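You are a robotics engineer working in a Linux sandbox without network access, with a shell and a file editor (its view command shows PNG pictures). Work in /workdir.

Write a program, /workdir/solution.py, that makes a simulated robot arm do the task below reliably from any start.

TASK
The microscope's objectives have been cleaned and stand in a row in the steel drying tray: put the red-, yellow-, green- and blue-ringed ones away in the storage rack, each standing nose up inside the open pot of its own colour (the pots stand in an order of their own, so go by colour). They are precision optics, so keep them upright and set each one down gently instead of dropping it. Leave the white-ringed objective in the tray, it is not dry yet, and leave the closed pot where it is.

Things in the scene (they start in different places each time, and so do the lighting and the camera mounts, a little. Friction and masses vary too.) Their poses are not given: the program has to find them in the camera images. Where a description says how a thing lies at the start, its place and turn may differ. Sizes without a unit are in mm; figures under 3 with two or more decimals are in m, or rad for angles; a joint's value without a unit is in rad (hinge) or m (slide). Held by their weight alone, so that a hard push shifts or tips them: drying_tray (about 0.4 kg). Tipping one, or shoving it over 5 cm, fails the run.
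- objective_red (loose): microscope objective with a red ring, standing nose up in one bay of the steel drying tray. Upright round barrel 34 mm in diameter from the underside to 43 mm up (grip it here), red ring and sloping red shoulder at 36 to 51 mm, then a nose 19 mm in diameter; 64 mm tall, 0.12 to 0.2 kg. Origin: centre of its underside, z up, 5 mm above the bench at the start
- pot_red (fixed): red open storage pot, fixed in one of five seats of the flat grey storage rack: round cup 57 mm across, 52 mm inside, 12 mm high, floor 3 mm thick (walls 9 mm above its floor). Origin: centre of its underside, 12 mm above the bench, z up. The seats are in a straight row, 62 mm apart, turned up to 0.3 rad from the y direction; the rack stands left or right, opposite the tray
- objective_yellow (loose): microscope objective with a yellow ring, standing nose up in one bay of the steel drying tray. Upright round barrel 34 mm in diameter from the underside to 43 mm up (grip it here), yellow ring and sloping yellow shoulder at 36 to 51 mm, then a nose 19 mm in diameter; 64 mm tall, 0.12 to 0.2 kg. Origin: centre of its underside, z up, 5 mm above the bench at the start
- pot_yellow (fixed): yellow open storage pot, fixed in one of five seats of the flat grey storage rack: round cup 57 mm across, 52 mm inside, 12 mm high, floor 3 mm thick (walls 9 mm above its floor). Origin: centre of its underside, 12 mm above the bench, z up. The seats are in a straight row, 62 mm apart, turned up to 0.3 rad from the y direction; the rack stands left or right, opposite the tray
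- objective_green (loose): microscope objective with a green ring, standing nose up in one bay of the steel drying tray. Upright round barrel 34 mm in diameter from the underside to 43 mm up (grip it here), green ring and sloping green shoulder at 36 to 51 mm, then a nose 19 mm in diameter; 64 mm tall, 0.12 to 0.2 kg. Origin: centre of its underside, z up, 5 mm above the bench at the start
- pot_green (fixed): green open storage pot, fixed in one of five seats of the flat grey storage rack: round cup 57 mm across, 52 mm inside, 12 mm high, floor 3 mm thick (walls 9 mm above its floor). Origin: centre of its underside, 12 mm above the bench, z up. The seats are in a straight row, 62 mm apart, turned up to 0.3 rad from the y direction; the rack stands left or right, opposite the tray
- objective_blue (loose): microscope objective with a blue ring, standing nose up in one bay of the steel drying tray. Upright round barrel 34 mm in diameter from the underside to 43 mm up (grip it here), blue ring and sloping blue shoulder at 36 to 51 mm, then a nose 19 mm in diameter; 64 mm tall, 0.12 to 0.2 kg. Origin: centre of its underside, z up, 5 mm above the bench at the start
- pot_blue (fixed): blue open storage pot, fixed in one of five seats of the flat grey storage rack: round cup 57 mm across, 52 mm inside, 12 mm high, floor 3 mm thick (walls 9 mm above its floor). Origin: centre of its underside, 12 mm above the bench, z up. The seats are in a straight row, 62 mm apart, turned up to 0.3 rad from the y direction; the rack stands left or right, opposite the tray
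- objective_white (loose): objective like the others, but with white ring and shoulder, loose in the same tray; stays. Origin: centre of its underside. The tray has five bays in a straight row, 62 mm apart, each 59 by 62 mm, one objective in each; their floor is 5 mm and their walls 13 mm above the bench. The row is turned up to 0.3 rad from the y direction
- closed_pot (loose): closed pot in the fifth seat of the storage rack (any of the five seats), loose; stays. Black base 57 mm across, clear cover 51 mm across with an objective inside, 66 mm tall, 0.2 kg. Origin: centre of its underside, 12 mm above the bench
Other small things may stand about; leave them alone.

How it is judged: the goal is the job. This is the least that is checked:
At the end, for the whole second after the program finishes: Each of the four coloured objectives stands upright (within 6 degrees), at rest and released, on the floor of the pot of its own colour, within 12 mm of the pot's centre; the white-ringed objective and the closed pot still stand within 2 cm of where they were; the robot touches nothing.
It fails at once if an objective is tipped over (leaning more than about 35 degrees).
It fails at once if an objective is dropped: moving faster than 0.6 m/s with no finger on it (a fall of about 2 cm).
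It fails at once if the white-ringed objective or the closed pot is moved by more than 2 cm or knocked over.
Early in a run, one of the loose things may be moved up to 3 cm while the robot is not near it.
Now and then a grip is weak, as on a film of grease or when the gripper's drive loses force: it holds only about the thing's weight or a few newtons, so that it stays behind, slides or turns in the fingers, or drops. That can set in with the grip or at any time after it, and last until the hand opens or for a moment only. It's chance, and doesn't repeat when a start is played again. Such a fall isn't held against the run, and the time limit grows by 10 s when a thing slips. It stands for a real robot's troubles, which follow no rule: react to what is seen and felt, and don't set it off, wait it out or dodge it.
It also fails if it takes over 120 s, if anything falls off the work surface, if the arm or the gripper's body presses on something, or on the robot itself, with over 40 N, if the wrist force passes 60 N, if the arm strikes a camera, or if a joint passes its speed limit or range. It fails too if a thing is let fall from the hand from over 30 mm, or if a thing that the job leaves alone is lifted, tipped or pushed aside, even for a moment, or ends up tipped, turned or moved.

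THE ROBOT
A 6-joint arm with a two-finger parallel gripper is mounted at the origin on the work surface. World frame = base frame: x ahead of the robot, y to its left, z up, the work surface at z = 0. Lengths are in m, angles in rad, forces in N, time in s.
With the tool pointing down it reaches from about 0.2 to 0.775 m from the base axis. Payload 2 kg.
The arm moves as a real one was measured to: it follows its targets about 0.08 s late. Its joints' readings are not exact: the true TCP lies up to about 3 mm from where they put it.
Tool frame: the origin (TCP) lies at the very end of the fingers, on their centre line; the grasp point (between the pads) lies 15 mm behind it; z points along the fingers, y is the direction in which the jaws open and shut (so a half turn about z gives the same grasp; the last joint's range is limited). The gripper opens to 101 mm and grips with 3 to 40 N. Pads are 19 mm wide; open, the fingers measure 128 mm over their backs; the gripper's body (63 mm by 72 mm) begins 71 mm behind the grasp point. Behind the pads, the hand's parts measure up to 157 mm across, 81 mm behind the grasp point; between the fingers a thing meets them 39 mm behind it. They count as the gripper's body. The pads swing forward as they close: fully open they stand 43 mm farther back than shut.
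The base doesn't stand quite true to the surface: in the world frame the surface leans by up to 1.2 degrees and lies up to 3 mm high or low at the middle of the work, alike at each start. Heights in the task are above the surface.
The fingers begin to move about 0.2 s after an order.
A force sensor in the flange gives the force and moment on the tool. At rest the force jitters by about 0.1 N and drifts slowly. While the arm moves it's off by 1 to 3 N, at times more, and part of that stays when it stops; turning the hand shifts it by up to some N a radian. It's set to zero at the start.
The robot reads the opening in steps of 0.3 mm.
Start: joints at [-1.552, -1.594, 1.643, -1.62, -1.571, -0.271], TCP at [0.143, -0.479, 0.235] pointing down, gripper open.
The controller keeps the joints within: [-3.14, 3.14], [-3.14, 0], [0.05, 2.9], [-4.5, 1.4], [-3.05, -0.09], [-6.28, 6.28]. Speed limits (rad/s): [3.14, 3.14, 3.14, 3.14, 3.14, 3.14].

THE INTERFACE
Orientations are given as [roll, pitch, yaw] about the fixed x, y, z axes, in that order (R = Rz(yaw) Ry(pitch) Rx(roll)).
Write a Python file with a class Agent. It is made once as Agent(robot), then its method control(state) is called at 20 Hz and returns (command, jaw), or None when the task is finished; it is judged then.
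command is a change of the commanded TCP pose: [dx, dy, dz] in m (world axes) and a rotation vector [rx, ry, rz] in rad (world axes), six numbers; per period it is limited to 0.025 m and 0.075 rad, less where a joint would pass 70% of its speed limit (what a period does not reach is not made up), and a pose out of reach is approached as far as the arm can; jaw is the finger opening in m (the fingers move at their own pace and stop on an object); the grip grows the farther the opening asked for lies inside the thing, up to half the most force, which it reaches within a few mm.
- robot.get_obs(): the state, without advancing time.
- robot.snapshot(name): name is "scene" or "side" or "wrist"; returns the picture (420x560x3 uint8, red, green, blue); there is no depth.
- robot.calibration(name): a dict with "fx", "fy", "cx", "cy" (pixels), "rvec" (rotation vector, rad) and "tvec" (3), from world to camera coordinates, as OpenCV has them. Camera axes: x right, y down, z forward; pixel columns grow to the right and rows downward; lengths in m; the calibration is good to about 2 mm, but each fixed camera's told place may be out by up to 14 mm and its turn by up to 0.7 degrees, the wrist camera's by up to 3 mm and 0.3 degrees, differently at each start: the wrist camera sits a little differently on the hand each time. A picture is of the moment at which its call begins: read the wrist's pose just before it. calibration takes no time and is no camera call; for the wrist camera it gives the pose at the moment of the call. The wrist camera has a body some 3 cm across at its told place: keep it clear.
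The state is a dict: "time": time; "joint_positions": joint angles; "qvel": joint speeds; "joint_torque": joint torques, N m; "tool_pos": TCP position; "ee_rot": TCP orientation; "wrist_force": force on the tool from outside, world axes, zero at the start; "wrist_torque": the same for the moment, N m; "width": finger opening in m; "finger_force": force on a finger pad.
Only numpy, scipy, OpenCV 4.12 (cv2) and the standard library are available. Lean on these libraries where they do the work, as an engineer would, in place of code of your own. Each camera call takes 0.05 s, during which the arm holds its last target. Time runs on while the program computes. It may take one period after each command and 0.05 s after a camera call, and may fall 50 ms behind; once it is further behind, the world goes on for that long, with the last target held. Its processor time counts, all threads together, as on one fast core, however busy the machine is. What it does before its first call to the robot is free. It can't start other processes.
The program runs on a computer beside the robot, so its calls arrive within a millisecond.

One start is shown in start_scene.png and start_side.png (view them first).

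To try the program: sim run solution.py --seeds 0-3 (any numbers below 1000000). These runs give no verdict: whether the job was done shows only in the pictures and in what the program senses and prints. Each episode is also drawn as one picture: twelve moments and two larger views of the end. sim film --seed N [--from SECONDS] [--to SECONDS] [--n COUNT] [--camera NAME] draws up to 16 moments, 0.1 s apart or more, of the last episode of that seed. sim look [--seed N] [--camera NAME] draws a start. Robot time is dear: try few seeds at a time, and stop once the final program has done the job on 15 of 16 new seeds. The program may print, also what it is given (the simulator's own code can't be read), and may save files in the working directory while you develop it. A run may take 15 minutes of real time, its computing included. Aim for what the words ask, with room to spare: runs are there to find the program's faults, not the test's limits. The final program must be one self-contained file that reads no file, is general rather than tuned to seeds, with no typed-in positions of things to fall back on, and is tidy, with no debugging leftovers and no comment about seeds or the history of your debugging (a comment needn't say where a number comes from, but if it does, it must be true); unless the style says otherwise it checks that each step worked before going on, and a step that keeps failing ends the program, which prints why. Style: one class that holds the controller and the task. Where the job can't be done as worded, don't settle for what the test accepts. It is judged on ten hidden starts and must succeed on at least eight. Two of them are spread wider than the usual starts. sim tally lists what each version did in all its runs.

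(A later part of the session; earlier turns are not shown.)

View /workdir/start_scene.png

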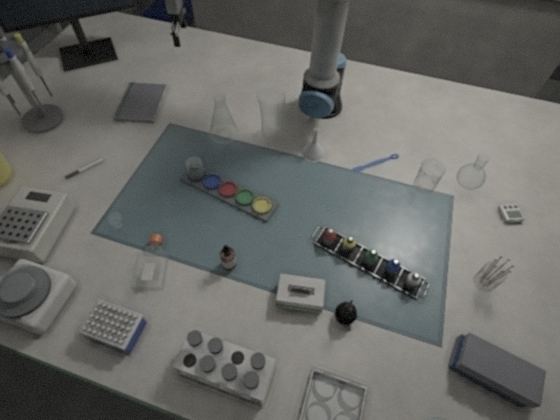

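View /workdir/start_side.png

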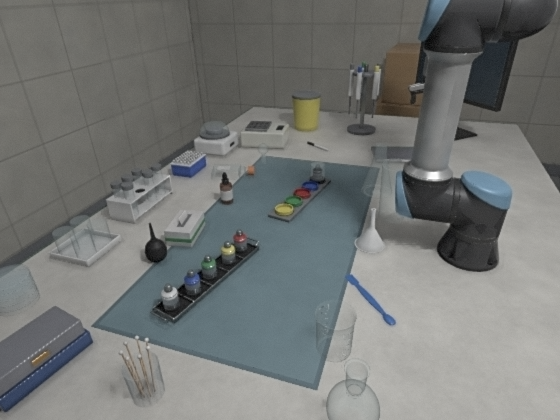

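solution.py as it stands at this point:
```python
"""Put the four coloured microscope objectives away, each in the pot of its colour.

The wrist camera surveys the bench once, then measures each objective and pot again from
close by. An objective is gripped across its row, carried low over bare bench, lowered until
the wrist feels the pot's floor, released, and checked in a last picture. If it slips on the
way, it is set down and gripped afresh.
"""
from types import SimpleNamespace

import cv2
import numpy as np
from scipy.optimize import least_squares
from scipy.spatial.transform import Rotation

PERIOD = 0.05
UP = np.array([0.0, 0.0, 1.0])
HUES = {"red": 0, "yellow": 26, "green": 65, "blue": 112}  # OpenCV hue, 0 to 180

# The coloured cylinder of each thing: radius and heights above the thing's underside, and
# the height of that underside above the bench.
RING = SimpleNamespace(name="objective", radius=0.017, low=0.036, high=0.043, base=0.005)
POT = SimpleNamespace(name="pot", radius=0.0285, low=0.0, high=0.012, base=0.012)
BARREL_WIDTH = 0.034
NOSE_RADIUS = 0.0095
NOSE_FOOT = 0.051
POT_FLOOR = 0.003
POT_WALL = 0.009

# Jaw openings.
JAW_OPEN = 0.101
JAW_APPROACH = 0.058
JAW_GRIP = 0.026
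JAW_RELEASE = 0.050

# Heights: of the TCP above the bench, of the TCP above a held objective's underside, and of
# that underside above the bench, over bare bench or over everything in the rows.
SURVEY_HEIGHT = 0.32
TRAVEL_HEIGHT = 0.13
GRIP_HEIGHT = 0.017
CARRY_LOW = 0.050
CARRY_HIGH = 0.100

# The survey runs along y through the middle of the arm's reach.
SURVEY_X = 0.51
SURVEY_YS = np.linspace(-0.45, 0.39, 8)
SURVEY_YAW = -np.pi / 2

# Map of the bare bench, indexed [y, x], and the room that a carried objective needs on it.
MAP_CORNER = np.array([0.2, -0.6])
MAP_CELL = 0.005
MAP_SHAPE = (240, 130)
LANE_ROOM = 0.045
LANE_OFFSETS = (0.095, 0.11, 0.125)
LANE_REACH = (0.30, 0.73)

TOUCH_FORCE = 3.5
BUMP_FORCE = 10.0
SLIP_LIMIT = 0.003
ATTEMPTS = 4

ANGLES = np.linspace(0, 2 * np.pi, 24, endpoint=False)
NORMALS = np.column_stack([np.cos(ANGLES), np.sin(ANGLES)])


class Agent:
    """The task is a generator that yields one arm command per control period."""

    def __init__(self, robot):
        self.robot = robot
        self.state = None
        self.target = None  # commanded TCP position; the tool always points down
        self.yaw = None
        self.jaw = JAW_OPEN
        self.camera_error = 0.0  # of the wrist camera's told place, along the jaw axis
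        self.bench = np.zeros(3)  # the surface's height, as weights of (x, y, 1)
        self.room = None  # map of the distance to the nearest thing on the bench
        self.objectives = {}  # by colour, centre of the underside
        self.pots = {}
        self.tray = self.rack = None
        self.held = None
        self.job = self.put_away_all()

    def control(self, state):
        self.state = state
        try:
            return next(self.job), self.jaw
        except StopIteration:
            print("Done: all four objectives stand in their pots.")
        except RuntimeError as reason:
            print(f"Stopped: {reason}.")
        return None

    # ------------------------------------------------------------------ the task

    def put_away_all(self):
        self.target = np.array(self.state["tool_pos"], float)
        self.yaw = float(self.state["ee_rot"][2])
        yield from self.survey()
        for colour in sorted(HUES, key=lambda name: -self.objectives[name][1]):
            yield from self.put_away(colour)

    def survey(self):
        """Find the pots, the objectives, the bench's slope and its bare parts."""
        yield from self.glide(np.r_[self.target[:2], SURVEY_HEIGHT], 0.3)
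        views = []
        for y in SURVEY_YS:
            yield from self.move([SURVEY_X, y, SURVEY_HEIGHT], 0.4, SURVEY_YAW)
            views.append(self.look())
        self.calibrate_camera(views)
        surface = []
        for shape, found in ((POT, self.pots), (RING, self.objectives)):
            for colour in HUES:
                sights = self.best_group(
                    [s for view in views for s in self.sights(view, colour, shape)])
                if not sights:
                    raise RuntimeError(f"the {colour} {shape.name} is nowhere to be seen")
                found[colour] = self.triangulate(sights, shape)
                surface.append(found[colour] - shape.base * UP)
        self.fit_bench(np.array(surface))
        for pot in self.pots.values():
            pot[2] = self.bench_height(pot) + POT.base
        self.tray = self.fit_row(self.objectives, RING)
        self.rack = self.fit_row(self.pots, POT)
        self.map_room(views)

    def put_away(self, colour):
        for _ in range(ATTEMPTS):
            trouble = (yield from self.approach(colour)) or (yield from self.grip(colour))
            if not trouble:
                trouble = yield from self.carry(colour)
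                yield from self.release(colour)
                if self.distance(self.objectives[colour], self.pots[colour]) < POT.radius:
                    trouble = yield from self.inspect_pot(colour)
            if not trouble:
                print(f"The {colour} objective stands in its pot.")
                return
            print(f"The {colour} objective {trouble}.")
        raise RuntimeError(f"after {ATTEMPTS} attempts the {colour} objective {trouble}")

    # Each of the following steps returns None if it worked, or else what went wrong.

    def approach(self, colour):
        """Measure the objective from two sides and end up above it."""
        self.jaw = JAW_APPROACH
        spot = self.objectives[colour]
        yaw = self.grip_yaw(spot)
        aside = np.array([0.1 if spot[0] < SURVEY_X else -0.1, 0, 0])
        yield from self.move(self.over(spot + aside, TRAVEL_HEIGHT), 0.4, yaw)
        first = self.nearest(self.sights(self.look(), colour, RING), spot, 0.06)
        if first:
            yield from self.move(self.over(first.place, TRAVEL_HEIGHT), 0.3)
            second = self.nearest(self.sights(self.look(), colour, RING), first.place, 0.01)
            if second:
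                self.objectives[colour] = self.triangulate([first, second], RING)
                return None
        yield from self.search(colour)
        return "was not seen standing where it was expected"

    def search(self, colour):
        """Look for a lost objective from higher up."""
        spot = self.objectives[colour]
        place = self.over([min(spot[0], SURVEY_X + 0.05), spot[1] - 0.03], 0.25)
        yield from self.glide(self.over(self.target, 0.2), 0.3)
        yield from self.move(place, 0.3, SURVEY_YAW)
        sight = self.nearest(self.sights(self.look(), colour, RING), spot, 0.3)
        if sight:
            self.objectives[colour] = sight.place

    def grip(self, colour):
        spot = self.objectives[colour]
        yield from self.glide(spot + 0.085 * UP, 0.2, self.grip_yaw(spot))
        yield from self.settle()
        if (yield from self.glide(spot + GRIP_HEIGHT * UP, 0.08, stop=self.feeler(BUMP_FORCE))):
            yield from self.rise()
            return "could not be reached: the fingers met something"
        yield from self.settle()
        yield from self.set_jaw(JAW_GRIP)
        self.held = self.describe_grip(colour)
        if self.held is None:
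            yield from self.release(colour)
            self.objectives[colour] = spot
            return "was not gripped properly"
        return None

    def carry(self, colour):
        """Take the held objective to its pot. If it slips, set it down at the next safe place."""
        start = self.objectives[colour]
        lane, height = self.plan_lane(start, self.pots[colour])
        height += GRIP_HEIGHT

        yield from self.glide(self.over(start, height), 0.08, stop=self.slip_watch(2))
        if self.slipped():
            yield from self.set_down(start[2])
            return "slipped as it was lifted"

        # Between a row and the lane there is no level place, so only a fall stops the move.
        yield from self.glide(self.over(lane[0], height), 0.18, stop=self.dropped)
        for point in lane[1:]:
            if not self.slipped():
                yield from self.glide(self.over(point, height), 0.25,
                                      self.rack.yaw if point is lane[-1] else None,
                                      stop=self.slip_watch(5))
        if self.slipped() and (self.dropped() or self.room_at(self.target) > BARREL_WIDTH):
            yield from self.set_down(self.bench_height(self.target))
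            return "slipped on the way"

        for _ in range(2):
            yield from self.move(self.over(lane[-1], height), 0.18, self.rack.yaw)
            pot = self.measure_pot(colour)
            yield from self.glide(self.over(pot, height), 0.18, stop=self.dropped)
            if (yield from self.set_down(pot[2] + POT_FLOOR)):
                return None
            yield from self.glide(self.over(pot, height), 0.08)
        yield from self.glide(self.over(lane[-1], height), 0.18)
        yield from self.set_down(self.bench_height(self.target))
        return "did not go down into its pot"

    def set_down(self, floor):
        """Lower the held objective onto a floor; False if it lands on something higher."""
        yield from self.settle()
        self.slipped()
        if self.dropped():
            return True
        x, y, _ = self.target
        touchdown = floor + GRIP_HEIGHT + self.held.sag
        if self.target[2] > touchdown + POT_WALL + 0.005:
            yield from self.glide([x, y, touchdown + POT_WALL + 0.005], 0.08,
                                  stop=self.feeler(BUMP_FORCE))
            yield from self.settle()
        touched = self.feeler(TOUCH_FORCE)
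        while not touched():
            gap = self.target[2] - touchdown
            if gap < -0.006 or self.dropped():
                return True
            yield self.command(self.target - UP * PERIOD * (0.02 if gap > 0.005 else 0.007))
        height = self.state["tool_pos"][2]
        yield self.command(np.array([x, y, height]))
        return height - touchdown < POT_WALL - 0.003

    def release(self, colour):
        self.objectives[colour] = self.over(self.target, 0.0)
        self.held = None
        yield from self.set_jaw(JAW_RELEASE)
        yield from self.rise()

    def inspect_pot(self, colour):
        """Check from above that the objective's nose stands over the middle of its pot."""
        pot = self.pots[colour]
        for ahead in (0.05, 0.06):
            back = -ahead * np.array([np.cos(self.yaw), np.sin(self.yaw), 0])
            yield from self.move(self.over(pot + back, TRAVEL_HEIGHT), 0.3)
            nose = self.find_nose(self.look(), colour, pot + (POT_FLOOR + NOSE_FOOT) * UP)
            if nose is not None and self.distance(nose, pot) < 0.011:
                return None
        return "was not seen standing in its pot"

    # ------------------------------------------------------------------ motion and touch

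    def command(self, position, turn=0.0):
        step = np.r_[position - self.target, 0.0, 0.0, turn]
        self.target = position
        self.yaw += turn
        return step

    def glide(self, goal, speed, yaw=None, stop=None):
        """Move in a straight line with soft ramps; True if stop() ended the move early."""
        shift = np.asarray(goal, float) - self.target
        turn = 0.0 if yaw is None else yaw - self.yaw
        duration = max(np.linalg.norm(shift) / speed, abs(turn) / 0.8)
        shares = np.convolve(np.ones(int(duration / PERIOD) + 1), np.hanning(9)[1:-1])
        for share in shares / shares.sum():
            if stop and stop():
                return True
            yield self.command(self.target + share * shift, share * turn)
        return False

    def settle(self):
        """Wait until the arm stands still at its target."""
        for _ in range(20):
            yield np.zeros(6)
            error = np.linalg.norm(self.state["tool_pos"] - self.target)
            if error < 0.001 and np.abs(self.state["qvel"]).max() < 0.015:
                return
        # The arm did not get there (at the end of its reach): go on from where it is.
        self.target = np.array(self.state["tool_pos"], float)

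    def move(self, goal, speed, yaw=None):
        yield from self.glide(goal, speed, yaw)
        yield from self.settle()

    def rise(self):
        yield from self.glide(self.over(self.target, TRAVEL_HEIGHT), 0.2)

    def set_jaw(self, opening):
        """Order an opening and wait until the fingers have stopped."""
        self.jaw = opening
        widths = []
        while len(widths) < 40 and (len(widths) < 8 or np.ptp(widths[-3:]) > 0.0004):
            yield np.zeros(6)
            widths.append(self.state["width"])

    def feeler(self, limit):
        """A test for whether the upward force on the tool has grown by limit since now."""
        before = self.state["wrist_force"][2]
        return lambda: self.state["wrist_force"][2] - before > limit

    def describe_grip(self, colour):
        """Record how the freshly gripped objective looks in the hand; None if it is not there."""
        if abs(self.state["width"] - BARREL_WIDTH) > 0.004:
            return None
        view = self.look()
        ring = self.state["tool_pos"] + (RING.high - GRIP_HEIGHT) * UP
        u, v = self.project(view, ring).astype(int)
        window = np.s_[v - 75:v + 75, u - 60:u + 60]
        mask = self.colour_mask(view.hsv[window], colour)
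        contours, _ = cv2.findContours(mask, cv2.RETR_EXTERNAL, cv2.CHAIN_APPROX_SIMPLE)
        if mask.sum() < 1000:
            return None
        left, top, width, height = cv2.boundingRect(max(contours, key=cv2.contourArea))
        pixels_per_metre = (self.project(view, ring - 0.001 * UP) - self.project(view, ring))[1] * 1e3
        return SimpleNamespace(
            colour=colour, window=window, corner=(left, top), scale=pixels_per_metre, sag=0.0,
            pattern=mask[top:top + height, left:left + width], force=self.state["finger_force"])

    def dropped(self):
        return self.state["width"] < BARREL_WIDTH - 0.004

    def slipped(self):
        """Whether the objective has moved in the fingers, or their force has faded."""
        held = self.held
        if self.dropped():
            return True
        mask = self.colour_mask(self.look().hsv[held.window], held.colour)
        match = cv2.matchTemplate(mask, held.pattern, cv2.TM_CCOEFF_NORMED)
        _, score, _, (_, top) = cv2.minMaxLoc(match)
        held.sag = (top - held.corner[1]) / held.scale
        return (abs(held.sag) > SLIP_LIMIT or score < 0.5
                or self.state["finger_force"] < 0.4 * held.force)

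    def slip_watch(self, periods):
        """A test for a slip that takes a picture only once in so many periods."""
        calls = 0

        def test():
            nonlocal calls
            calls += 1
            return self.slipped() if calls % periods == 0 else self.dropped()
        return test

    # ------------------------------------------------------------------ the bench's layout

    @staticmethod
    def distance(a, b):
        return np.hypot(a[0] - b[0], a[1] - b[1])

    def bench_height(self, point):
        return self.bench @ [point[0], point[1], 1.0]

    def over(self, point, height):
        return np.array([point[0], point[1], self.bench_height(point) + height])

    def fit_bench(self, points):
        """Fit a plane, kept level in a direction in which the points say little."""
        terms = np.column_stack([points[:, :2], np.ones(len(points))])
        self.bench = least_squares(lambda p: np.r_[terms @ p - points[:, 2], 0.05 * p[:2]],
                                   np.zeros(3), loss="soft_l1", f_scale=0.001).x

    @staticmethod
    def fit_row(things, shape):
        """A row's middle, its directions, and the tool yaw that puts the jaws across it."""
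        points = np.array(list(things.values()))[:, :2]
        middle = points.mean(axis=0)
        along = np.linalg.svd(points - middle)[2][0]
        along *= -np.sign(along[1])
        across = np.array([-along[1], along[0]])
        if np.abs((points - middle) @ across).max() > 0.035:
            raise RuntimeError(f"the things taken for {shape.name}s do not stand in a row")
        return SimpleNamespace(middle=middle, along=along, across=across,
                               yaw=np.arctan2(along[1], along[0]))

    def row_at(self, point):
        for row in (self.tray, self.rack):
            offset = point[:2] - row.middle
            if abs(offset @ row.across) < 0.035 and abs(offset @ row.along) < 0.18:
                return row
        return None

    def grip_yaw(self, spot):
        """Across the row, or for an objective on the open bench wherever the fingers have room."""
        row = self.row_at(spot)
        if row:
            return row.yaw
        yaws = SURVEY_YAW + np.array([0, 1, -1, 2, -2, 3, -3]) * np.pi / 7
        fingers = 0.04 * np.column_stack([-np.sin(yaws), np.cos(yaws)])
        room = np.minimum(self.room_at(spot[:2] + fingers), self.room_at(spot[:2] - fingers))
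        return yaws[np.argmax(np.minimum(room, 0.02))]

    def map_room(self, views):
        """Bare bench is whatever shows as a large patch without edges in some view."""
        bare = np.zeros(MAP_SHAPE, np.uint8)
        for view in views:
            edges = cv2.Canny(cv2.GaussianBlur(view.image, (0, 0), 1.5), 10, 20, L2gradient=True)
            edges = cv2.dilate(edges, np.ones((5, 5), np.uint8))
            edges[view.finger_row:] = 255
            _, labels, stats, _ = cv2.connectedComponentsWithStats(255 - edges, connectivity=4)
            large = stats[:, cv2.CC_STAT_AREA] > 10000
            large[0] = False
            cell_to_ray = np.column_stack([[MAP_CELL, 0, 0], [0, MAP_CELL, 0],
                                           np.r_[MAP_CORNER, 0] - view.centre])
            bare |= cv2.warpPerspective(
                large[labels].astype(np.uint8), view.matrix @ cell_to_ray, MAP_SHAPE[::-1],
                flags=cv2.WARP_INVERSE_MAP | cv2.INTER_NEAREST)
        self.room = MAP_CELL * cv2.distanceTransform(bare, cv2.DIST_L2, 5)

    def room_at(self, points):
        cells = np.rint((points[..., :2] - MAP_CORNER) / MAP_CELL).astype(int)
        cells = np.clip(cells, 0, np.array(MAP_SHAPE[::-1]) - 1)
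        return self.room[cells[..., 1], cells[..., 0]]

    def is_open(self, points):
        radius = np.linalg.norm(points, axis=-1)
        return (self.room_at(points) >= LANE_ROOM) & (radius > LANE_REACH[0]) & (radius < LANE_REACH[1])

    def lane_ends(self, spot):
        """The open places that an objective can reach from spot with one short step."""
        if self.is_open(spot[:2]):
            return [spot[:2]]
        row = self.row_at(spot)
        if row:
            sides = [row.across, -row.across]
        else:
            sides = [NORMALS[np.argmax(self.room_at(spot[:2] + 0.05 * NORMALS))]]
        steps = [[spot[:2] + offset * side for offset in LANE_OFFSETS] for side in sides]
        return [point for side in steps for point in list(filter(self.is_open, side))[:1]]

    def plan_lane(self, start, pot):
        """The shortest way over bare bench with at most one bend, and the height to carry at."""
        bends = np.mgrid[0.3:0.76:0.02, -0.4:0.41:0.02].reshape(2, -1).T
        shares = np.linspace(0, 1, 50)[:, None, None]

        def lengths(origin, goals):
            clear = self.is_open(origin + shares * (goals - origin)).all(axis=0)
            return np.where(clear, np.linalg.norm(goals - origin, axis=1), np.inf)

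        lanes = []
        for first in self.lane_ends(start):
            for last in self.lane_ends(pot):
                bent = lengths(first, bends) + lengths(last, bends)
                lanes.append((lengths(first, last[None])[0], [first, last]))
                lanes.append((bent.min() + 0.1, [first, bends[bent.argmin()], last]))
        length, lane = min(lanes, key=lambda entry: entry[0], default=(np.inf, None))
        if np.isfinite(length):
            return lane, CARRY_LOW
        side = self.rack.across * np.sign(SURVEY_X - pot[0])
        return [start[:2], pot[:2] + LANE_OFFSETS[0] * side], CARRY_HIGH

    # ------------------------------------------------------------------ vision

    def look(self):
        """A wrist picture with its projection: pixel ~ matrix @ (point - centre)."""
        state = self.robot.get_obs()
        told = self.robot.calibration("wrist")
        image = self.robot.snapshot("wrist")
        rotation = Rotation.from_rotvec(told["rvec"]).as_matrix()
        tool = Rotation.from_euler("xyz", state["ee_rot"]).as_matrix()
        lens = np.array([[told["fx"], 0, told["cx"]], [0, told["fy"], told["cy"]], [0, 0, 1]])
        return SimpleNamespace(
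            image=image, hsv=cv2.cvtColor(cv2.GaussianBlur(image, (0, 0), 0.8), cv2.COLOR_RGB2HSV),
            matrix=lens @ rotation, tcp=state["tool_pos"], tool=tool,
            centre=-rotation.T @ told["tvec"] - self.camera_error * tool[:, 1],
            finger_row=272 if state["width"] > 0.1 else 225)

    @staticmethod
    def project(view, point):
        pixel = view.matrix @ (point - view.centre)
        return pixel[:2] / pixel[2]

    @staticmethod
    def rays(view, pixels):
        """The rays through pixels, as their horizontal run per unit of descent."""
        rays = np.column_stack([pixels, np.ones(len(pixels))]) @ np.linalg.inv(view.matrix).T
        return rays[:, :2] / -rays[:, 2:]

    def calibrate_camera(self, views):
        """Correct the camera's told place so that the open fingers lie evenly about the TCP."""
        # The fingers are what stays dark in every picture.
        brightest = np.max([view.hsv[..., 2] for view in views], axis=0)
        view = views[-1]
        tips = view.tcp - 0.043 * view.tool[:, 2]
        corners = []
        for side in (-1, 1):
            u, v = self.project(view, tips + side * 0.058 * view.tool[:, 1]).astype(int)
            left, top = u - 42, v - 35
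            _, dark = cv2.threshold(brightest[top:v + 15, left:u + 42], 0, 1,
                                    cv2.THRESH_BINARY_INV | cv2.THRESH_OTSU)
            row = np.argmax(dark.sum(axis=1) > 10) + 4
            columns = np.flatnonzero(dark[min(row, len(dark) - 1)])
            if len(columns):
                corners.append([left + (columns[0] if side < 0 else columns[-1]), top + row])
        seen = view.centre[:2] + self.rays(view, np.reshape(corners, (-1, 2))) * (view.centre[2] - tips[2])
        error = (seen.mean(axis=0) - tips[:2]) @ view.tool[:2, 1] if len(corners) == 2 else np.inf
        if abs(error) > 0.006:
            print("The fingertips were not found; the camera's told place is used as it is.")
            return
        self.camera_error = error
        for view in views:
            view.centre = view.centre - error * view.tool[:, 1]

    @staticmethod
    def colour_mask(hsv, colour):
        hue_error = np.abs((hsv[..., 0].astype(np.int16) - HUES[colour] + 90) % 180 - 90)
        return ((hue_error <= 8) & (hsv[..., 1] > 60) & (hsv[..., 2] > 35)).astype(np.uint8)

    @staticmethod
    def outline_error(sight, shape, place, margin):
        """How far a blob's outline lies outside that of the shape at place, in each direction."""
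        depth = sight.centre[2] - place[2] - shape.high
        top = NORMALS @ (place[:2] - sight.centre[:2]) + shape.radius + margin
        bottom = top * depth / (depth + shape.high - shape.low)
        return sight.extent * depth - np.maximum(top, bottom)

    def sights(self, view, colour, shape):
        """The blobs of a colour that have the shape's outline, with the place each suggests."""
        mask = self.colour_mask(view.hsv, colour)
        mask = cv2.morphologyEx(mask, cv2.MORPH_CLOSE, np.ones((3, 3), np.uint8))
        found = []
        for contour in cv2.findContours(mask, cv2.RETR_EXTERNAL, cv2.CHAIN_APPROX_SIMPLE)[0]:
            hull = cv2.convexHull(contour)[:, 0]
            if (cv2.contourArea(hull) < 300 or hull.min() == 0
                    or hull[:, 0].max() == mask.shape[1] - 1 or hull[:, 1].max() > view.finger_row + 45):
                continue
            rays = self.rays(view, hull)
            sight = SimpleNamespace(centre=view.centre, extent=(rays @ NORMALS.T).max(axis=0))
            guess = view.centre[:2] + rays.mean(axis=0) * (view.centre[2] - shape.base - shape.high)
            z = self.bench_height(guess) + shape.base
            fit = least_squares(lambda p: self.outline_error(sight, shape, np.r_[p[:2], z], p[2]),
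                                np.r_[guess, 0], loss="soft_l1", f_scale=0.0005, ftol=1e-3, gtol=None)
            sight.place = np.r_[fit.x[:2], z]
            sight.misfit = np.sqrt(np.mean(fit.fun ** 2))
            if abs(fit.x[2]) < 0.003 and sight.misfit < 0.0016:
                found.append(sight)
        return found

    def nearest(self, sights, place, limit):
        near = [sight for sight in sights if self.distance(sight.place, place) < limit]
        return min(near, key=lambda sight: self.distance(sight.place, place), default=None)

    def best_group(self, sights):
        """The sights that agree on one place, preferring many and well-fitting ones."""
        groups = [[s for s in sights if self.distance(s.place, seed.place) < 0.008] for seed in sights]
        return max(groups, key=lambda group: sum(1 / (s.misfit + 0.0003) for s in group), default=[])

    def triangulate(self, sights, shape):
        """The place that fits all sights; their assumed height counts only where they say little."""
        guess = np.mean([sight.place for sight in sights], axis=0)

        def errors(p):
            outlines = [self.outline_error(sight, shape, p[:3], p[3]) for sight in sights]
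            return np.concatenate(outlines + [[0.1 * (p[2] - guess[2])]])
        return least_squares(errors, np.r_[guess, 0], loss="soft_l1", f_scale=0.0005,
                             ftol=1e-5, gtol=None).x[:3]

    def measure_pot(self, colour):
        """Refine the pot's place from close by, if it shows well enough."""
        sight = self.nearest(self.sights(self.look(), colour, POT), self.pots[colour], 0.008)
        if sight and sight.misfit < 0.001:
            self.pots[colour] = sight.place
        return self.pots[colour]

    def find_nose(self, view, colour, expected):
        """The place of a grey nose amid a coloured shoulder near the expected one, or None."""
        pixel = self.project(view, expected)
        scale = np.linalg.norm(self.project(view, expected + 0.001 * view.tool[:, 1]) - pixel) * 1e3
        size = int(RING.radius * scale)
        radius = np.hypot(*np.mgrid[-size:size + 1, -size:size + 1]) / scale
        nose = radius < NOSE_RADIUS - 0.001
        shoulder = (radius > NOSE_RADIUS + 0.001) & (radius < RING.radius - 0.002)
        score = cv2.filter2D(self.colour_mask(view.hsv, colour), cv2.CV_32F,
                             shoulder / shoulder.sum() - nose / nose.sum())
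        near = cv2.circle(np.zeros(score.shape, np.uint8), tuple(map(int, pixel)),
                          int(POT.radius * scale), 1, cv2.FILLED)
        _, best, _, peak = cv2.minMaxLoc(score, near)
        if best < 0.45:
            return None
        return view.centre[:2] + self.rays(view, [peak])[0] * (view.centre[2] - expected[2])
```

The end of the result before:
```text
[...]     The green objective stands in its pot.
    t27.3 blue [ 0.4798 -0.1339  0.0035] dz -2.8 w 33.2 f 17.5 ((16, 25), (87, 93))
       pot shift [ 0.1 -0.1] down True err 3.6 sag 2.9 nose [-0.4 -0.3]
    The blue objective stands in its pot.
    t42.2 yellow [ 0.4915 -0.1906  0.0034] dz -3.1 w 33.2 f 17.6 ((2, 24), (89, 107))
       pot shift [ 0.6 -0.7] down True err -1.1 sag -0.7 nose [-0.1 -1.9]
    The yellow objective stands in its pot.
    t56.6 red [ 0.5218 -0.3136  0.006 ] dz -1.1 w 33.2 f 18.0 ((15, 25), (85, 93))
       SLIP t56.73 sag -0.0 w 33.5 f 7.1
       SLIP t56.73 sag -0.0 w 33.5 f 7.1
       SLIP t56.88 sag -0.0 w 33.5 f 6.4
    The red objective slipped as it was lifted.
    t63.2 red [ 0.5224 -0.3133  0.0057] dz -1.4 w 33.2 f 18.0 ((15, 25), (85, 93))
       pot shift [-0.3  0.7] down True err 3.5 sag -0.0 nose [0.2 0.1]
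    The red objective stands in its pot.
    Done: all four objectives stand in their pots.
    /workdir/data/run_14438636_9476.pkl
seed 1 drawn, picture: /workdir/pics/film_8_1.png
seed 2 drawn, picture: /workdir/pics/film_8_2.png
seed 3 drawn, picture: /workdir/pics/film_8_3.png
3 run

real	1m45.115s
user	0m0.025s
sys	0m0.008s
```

```bash
cd /workdir; python3 -c "import matplotlib" ; cat > an2.py <<'E'
import cv2,numpy as np,pickle,sys
def load(f): return pickle.load(open(f,'rb'))
def plot(d,t0=None,t1=None,W=1680,H=400):
    L=[x for x in d['log'] if t0 is None or t0<=x[0]['time']<=t1]
    t=np.array([x[0]['time'] for x in L]); im=np.full((H,W,3),255,np.uint8)
    X=(t-t[0])/(t[-1]-t[0])*(W-1)
    for k in range(-5,11): cv2.line(im,(0,int(H-(k+5)*H/16)),(W,int(H-(k+5)*H/16)),(220,220,220) if k else (150,150,150))
    for k in range(int(t[0])+1,int(t[-1])+1):
        x=int((k-t[0])/(t[-1]-t[0])*W); cv2.putText(im,str(k),(x,12),0,.35,(0,0,0))
    for y,c in (([x[0]['wrist_force'][2] for x in L],(0,0,255)),([x[0]['finger_force']/2 for x in L],(0,150,0)),([x[0]['tool_pos'][2]*100-5 for x in L],(255,0,0)),([x[0]['width']*100 for x in L],(200,0,200))):
        cv2.polylines(im,[np.c_[X,H-(np.array(y)+5)*H/16].astype(np.int32)],False,c)
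    return im
def img(p): return cv2.imdecode(p[2]['image'],1)
if __name__=='__main__':
    D=[load(f) for f in sys.argv[1:]]
    cv2.imwrite('m0.png',np.vstack([plot(D[2],10,42),plot(D[2],42,75),plot(D[0],10,42)]))
    rows=[]
    for d in D:
        ims=[cv2.resize(img(p)[130:350,230:440],None,fx=1.5,fy=1.5) for p in d['pics'] if p[1]=='describe_grip'][:4]
        r=cv2.resize(np.clip(d['room'].T*2500,0,255).astype(np.uint8),(560,330)); r=cv2.cvtColor(r,cv2.COLOR_GRAY2BGR)
        r[cv2.resize((d['room'].T==0).astype(np.uint8),(560,330))>0]=(0,0,120)
        for st,tg,w in d['log']:
            if w.startswith('carry'): cv2.circle(r,(int((tg[1]+.6)/1.2*560),int((tg[0]-.2)/.65*330)),1,(0,200,0))
        rows.append(np.hstack(ims+[r]))
    cv2.imwrite('m1.png',np.vstack(rows))
E
python3 an2.py data/run_14426232_9473.pkl data/run_14446241_9474.pkl data/run_14438636_9476.pkl
```

View /workdir/m0.png

View /workdir/m1.png

```text
Traceback (most recent call last):
  File "<string>", line 1, in <module>
    import matplotlib
ModuleNotFoundError: No module named 'matplotlib'
```

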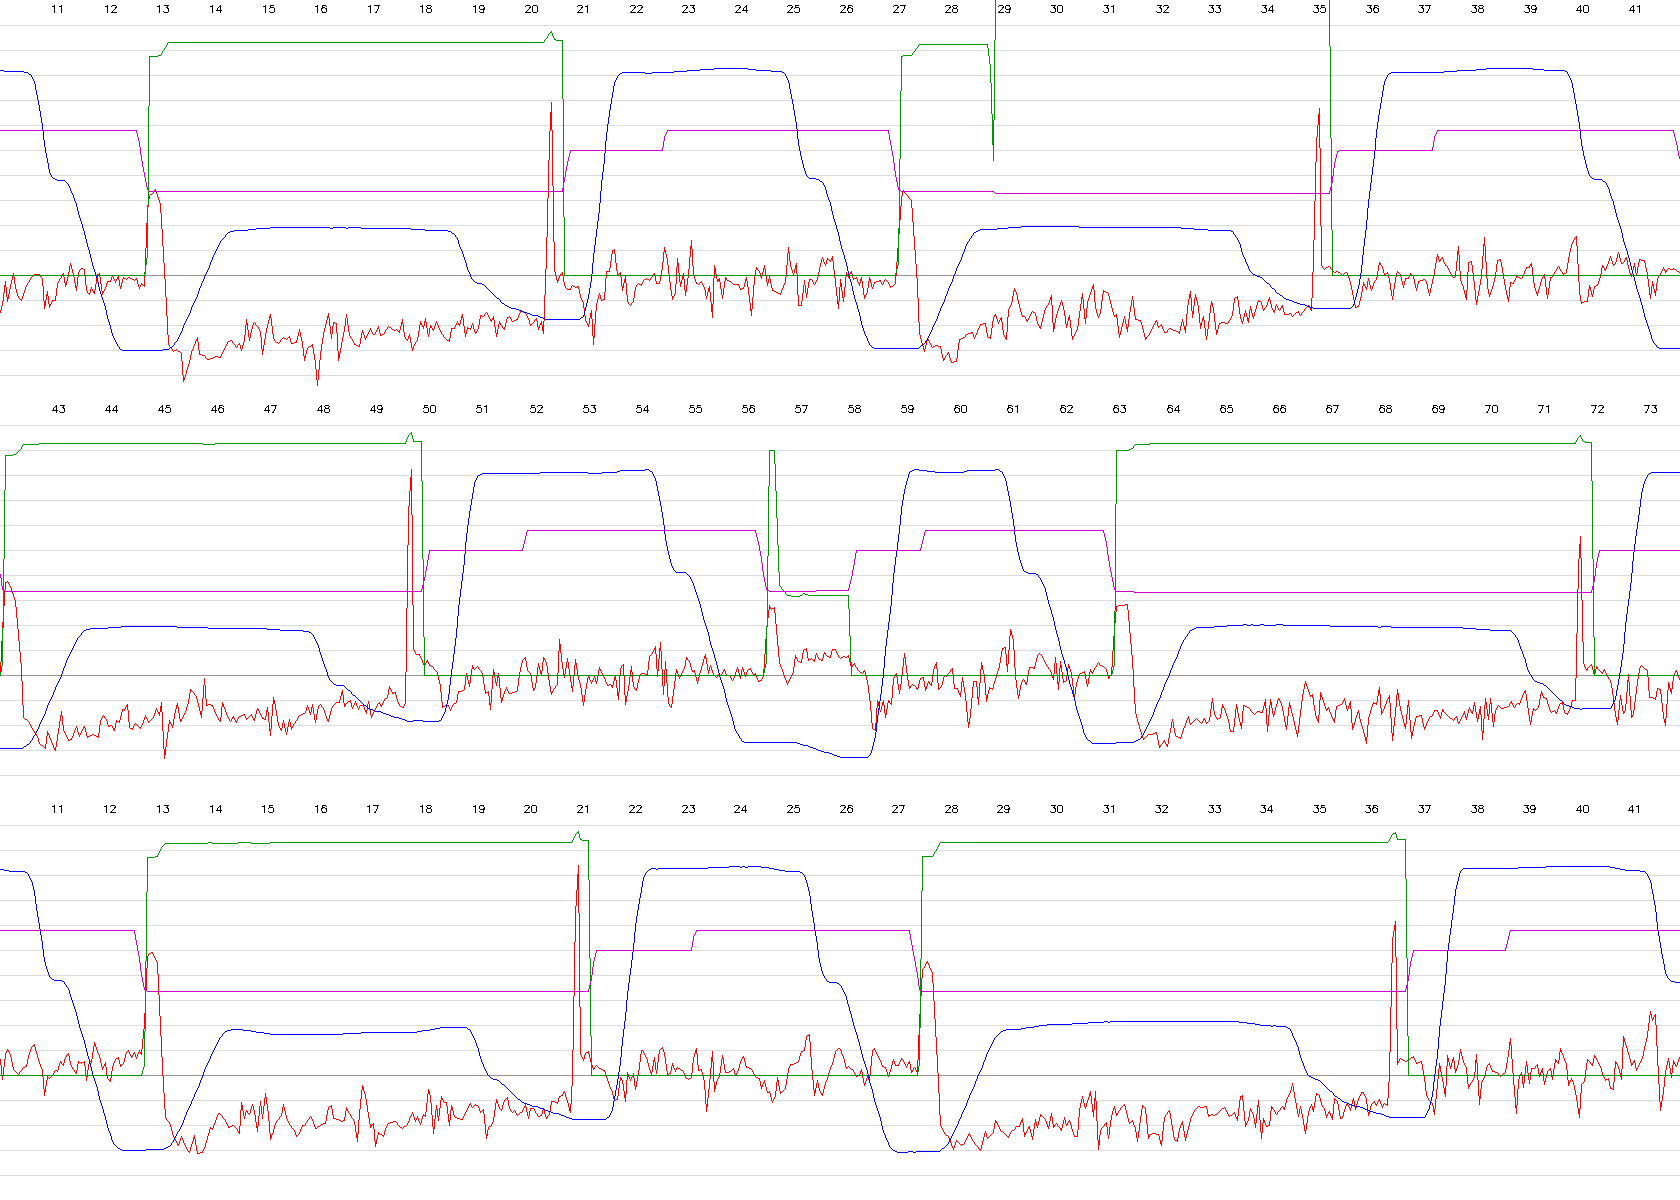

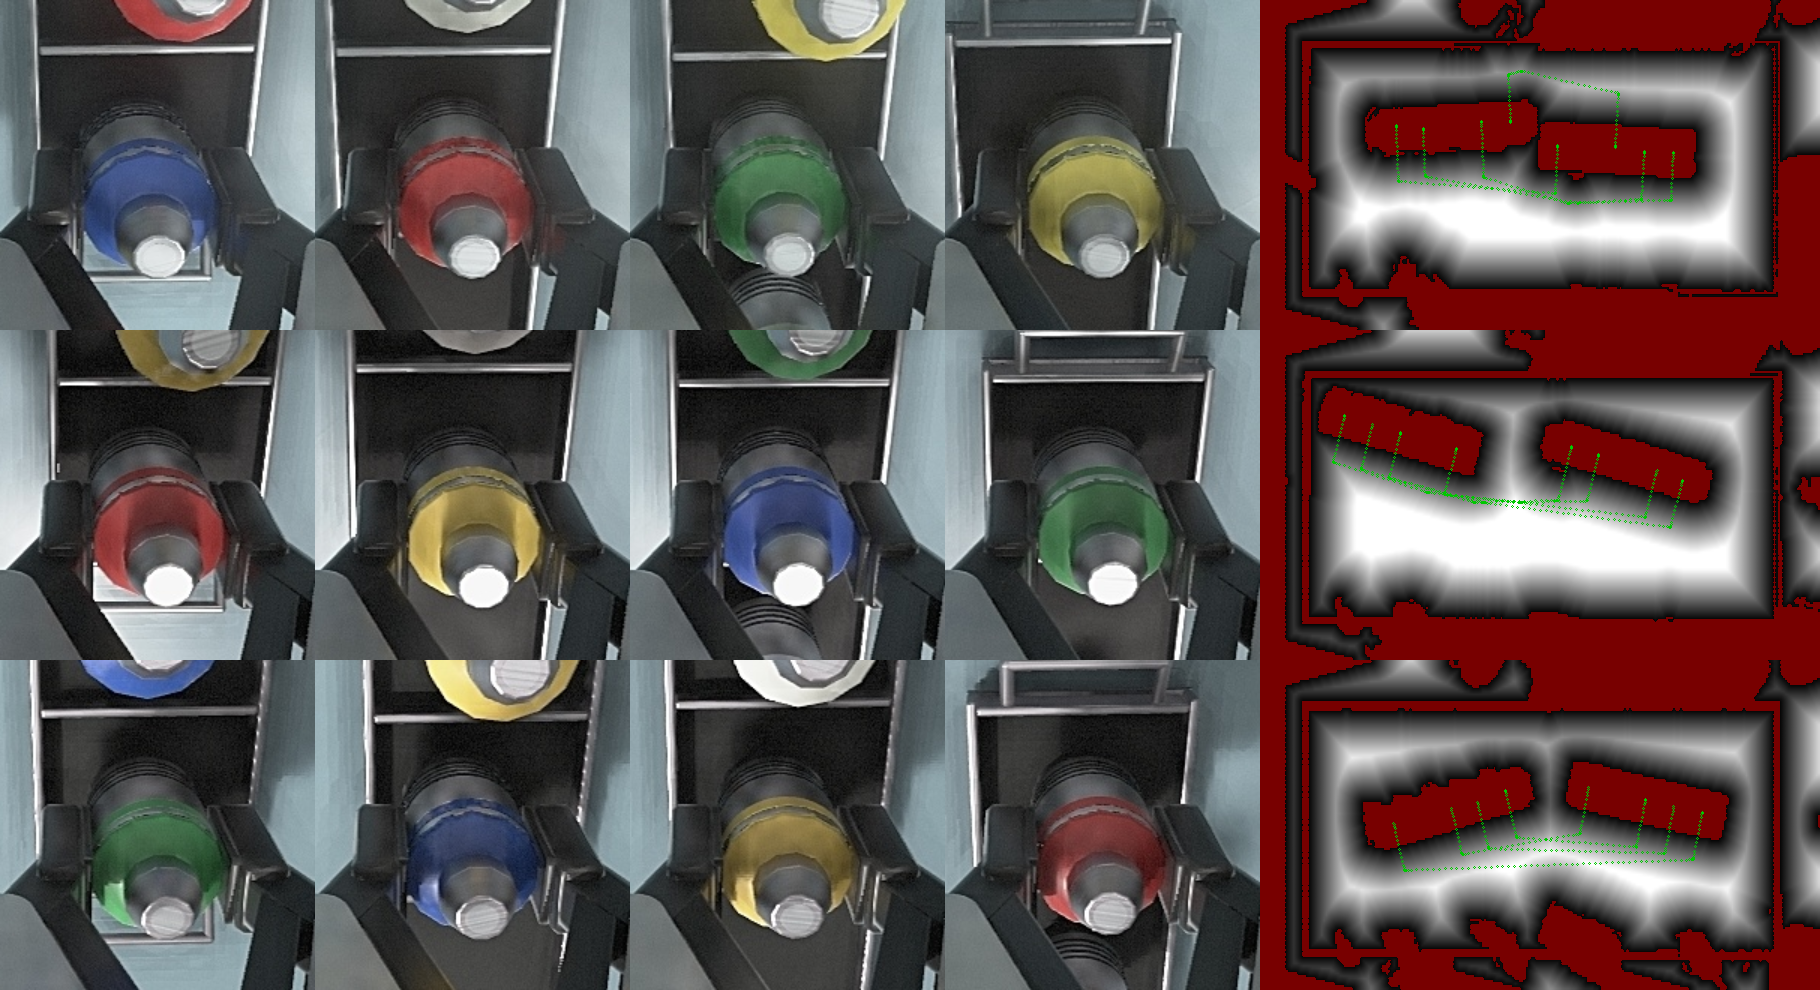

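```bash
cd /workdir; cat > an3.py <<'E'
import sys,glob; from an2 import *; import solution as S
from types import SimpleNamespace as NS
np.set_printoptions(precision=1,suppress=True,linewidth=200)
def view(p):
    im=img(p)[...,::-1].copy(); v=NS(**p[2]); v.image=im; v.hsv=cv2.cvtColor(cv2.GaussianBlur(im,(0,0),.8),cv2.COLOR_RGB2HSV); return v
if __name__=='__main__':
 for f in sorted(glob.glob('data/run*')):
  d=load(f); a=S.Agent(None); V=[view(p) for p in d['pics'] if p[1]=='survey']; a.calibrate_camera(V)
  A=[view(p) for p in d['pics'] if p[1]=='approach']
  print(f,d['bench']*1e3)
  for name,shape in [('pot',S.POT)]+[(f'ring{lo}-{hi}',NS(**dict(vars(S.RING),low=lo,high=hi))) for lo,hi in ((.036,.043),(.039,.043),(.043,.043))]:
    o=[]
    for c in S.HUES:
      g=a.best_group([s for v in V for s in a.sights(v,c,shape)]); p=a.triangulate(g,shape)
      t=f'{c[0]} y{p[1]:5.2f} n{len(g)} z{(p[2]-shape.base)*1e3:5.1f} m{np.mean([s.misfit for s in g])*1e3:.2f}'
      if name!='pot':
        g=[s for v in A for s in a.sights(v,c,shape) if a.distance(s.place,p)<.005 and a.distance(v.tcp,p)<.105 and abs(v.tcp[1]-p[1])<.02]
        t+=f' close n{len(g)} z{(a.triangulate(g,shape)[2]-shape.base)*1e3:5.1f} m{np.mean([s.misfit for s in g])*1e3:.2f}'
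      o.append(t)
    print('  ',name.ljust(16),' | '.join(o))
E
python3 an3.py; cat > an4.py <<'E'
from an3 import *
rows=[]
for f in sorted(glob.glob('data/run*')):
  d=load(f); A=[view(p) for p in d['pics'] if p[1]=='approach'][:8]; r=[]
  for v in A:
    im=v.image[...,::-1].copy()
    for c in S.HUES: cv2.drawContours(im,cv2.findContours(S.Agent.colour_mask(v.hsv,c),cv2.RETR_LIST,1)[0],-1,(255,0,255),1)
    r.append(im)
  rows.append(np.hstack([cv2.resize(x[60:260,120:560],None,fx=1,fy=1) for x in r[:4]]));rows.append(np.hstack([x[60:260,120:560] for x in r[4:]]))
cv2.imwrite('m0.png',np.vstack(rows))
E
python3 an4.py
```

View /workdir/m0.png

```text
data/run_14426232_9473.pkl [21.2  0.3 -8.1]
   pot              r y 0.29 n2 z  0.9 m0.55 | y y 0.04 n2 z  3.1 m0.77 | g y 0.22 n3 z  1.2 m1.07 | b y 0.16 n2 z  3.5 m1.00
   ring0.036-0.043  r y-0.13 n3 z  1.9 m0.78 close n2 z -2.9 m0.53 | y y-0.31 n2 z  1.2 m1.02 close n2 z -3.4 m0.63 | g y-0.25 n2 z  3.5 m0.92 close n2 z -2.2 m1.06 | b y-0.06 n1 z  0.6 m0.67 close n2 z -2.3 m0.57
   ring0.039-0.043  r y-0.13 n3 z  0.1 m0.65 close n2 z -4.7 m0.47 | y y-0.31 n2 z  0.2 m0.90 close n2 z -5.2 m0.57 | g y-0.25 n3 z -0.9 m1.04 close n2 z -3.5 m0.92 | b y-0.06 n2 z -2.0 m1.05 close n2 z -3.8 m0.50
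   ring0.043-0.043  r y-0.13 n3 z -1.9 m0.56 close n2 z -6.7 m0.56 | y y-0.31 n2 z -1.5 m0.77 close n2 z -7.1 m0.64 | g y-0.25 n3 z -3.3 m0.87 close n2 z -5.2 m0.78 | b y-0.06 n2 z -4.8 m0.96 close n2 z -5.6 m0.54
data/run_14438636_9476.pkl [12.4 -1.4 -4.8]
   pot              r y 0.35 n3 z  1.9 m0.74 | y y 0.11 n3 z  0.4 m0.49 | g y 0.23 n2 z  2.8 m0.96 | b y 0.29 n2 z  0.1 m0.76
   ring0.036-0.043  r y-0.31 n2 z  5.1 m0.62 close n4 z  1.1 m0.31 | y y-0.19 n2 z  0.4 m0.72 close n2 z -1.3 m0.57 | g y-0.07 n2 z  0.6 m0.96 close n2 z -2.5 m0.64 | b y-0.13 n3 z  1.0 m0.71 close n2 z -1.6 m0.64
   ring0.039-0.043  r y-0.31 n2 z  3.1 m0.52 close n4 z  0.0 m0.31 | y y-0.19 n2 z -0.8 m0.63 close n2 z -3.3 m0.56 | g y-0.07 n2 z -1.5 m0.85 close n2 z -4.1 m0.54 | b y-0.13 n3 z -0.8 m0.65 close n2 z -3.6 m0.54
   ring0.043-0.043  r y-0.31 n2 z  0.3 m0.48 close n4 z -1.4 m0.43 | y y-0.19 n2 z -2.2 m0.57 close n2 z -6.0 m0.69 | g y-0.07 n2 z -4.1 m0.76 close n2 z -6.4 m0.57 | b y-0.13 n3 z -3.0 m0.67 close n2 z -6.0 m0.58
data/run_14446241_9474.pkl [-16.7  10.6   6.2]
   pot              r y-0.30 n2 z -2.2 m0.60 | y y-0.42 n1 z -0.1 m0.31 | g y-0.36 n2 z -7.0 m0.74 | b y-0.18 n2 z -2.5 m0.99
   ring0.036-0.043  r y 0.30 n2 z  1.2 m1.05 close n2 z  1.1 m0.58 | y y 0.25 n3 z  2.3 m0.83 close n2 z -0.2 m0.64 | g y 0.07 n1 z  0.6 m0.65 close n2 z  0.6 m0.69 | b y 0.13 n3 z -0.2 m0.72 close n2 z -0.1 m0.30
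   ring0.039-0.043  r y 0.31 n2 z -1.1 m0.94 close n2 z  0.0 m0.50 | y y 0.25 n3 z  1.0 m0.76 close n2 z -1.6 m0.66 | g y 0.07 n1 z  0.7 m0.58 close n2 z -1.0 m0.58 | b y 0.13 n3 z -2.4 m0.64 close n2 z -1.3 m0.34
   ring0.043-0.043  r y 0.31 n2 z -3.6 m0.84 close n2 z -1.7 m0.51 | y y 0.25 n3 z -1.5 m0.76 close n2 z -3.5 m0.76 | g y 0.07 n1 z  0.8 m0.55 close n2 z -3.0 m0.53 | b y 0.13 n3 z -5.5 m0.64 close n2 z -3.0 m0.52
```

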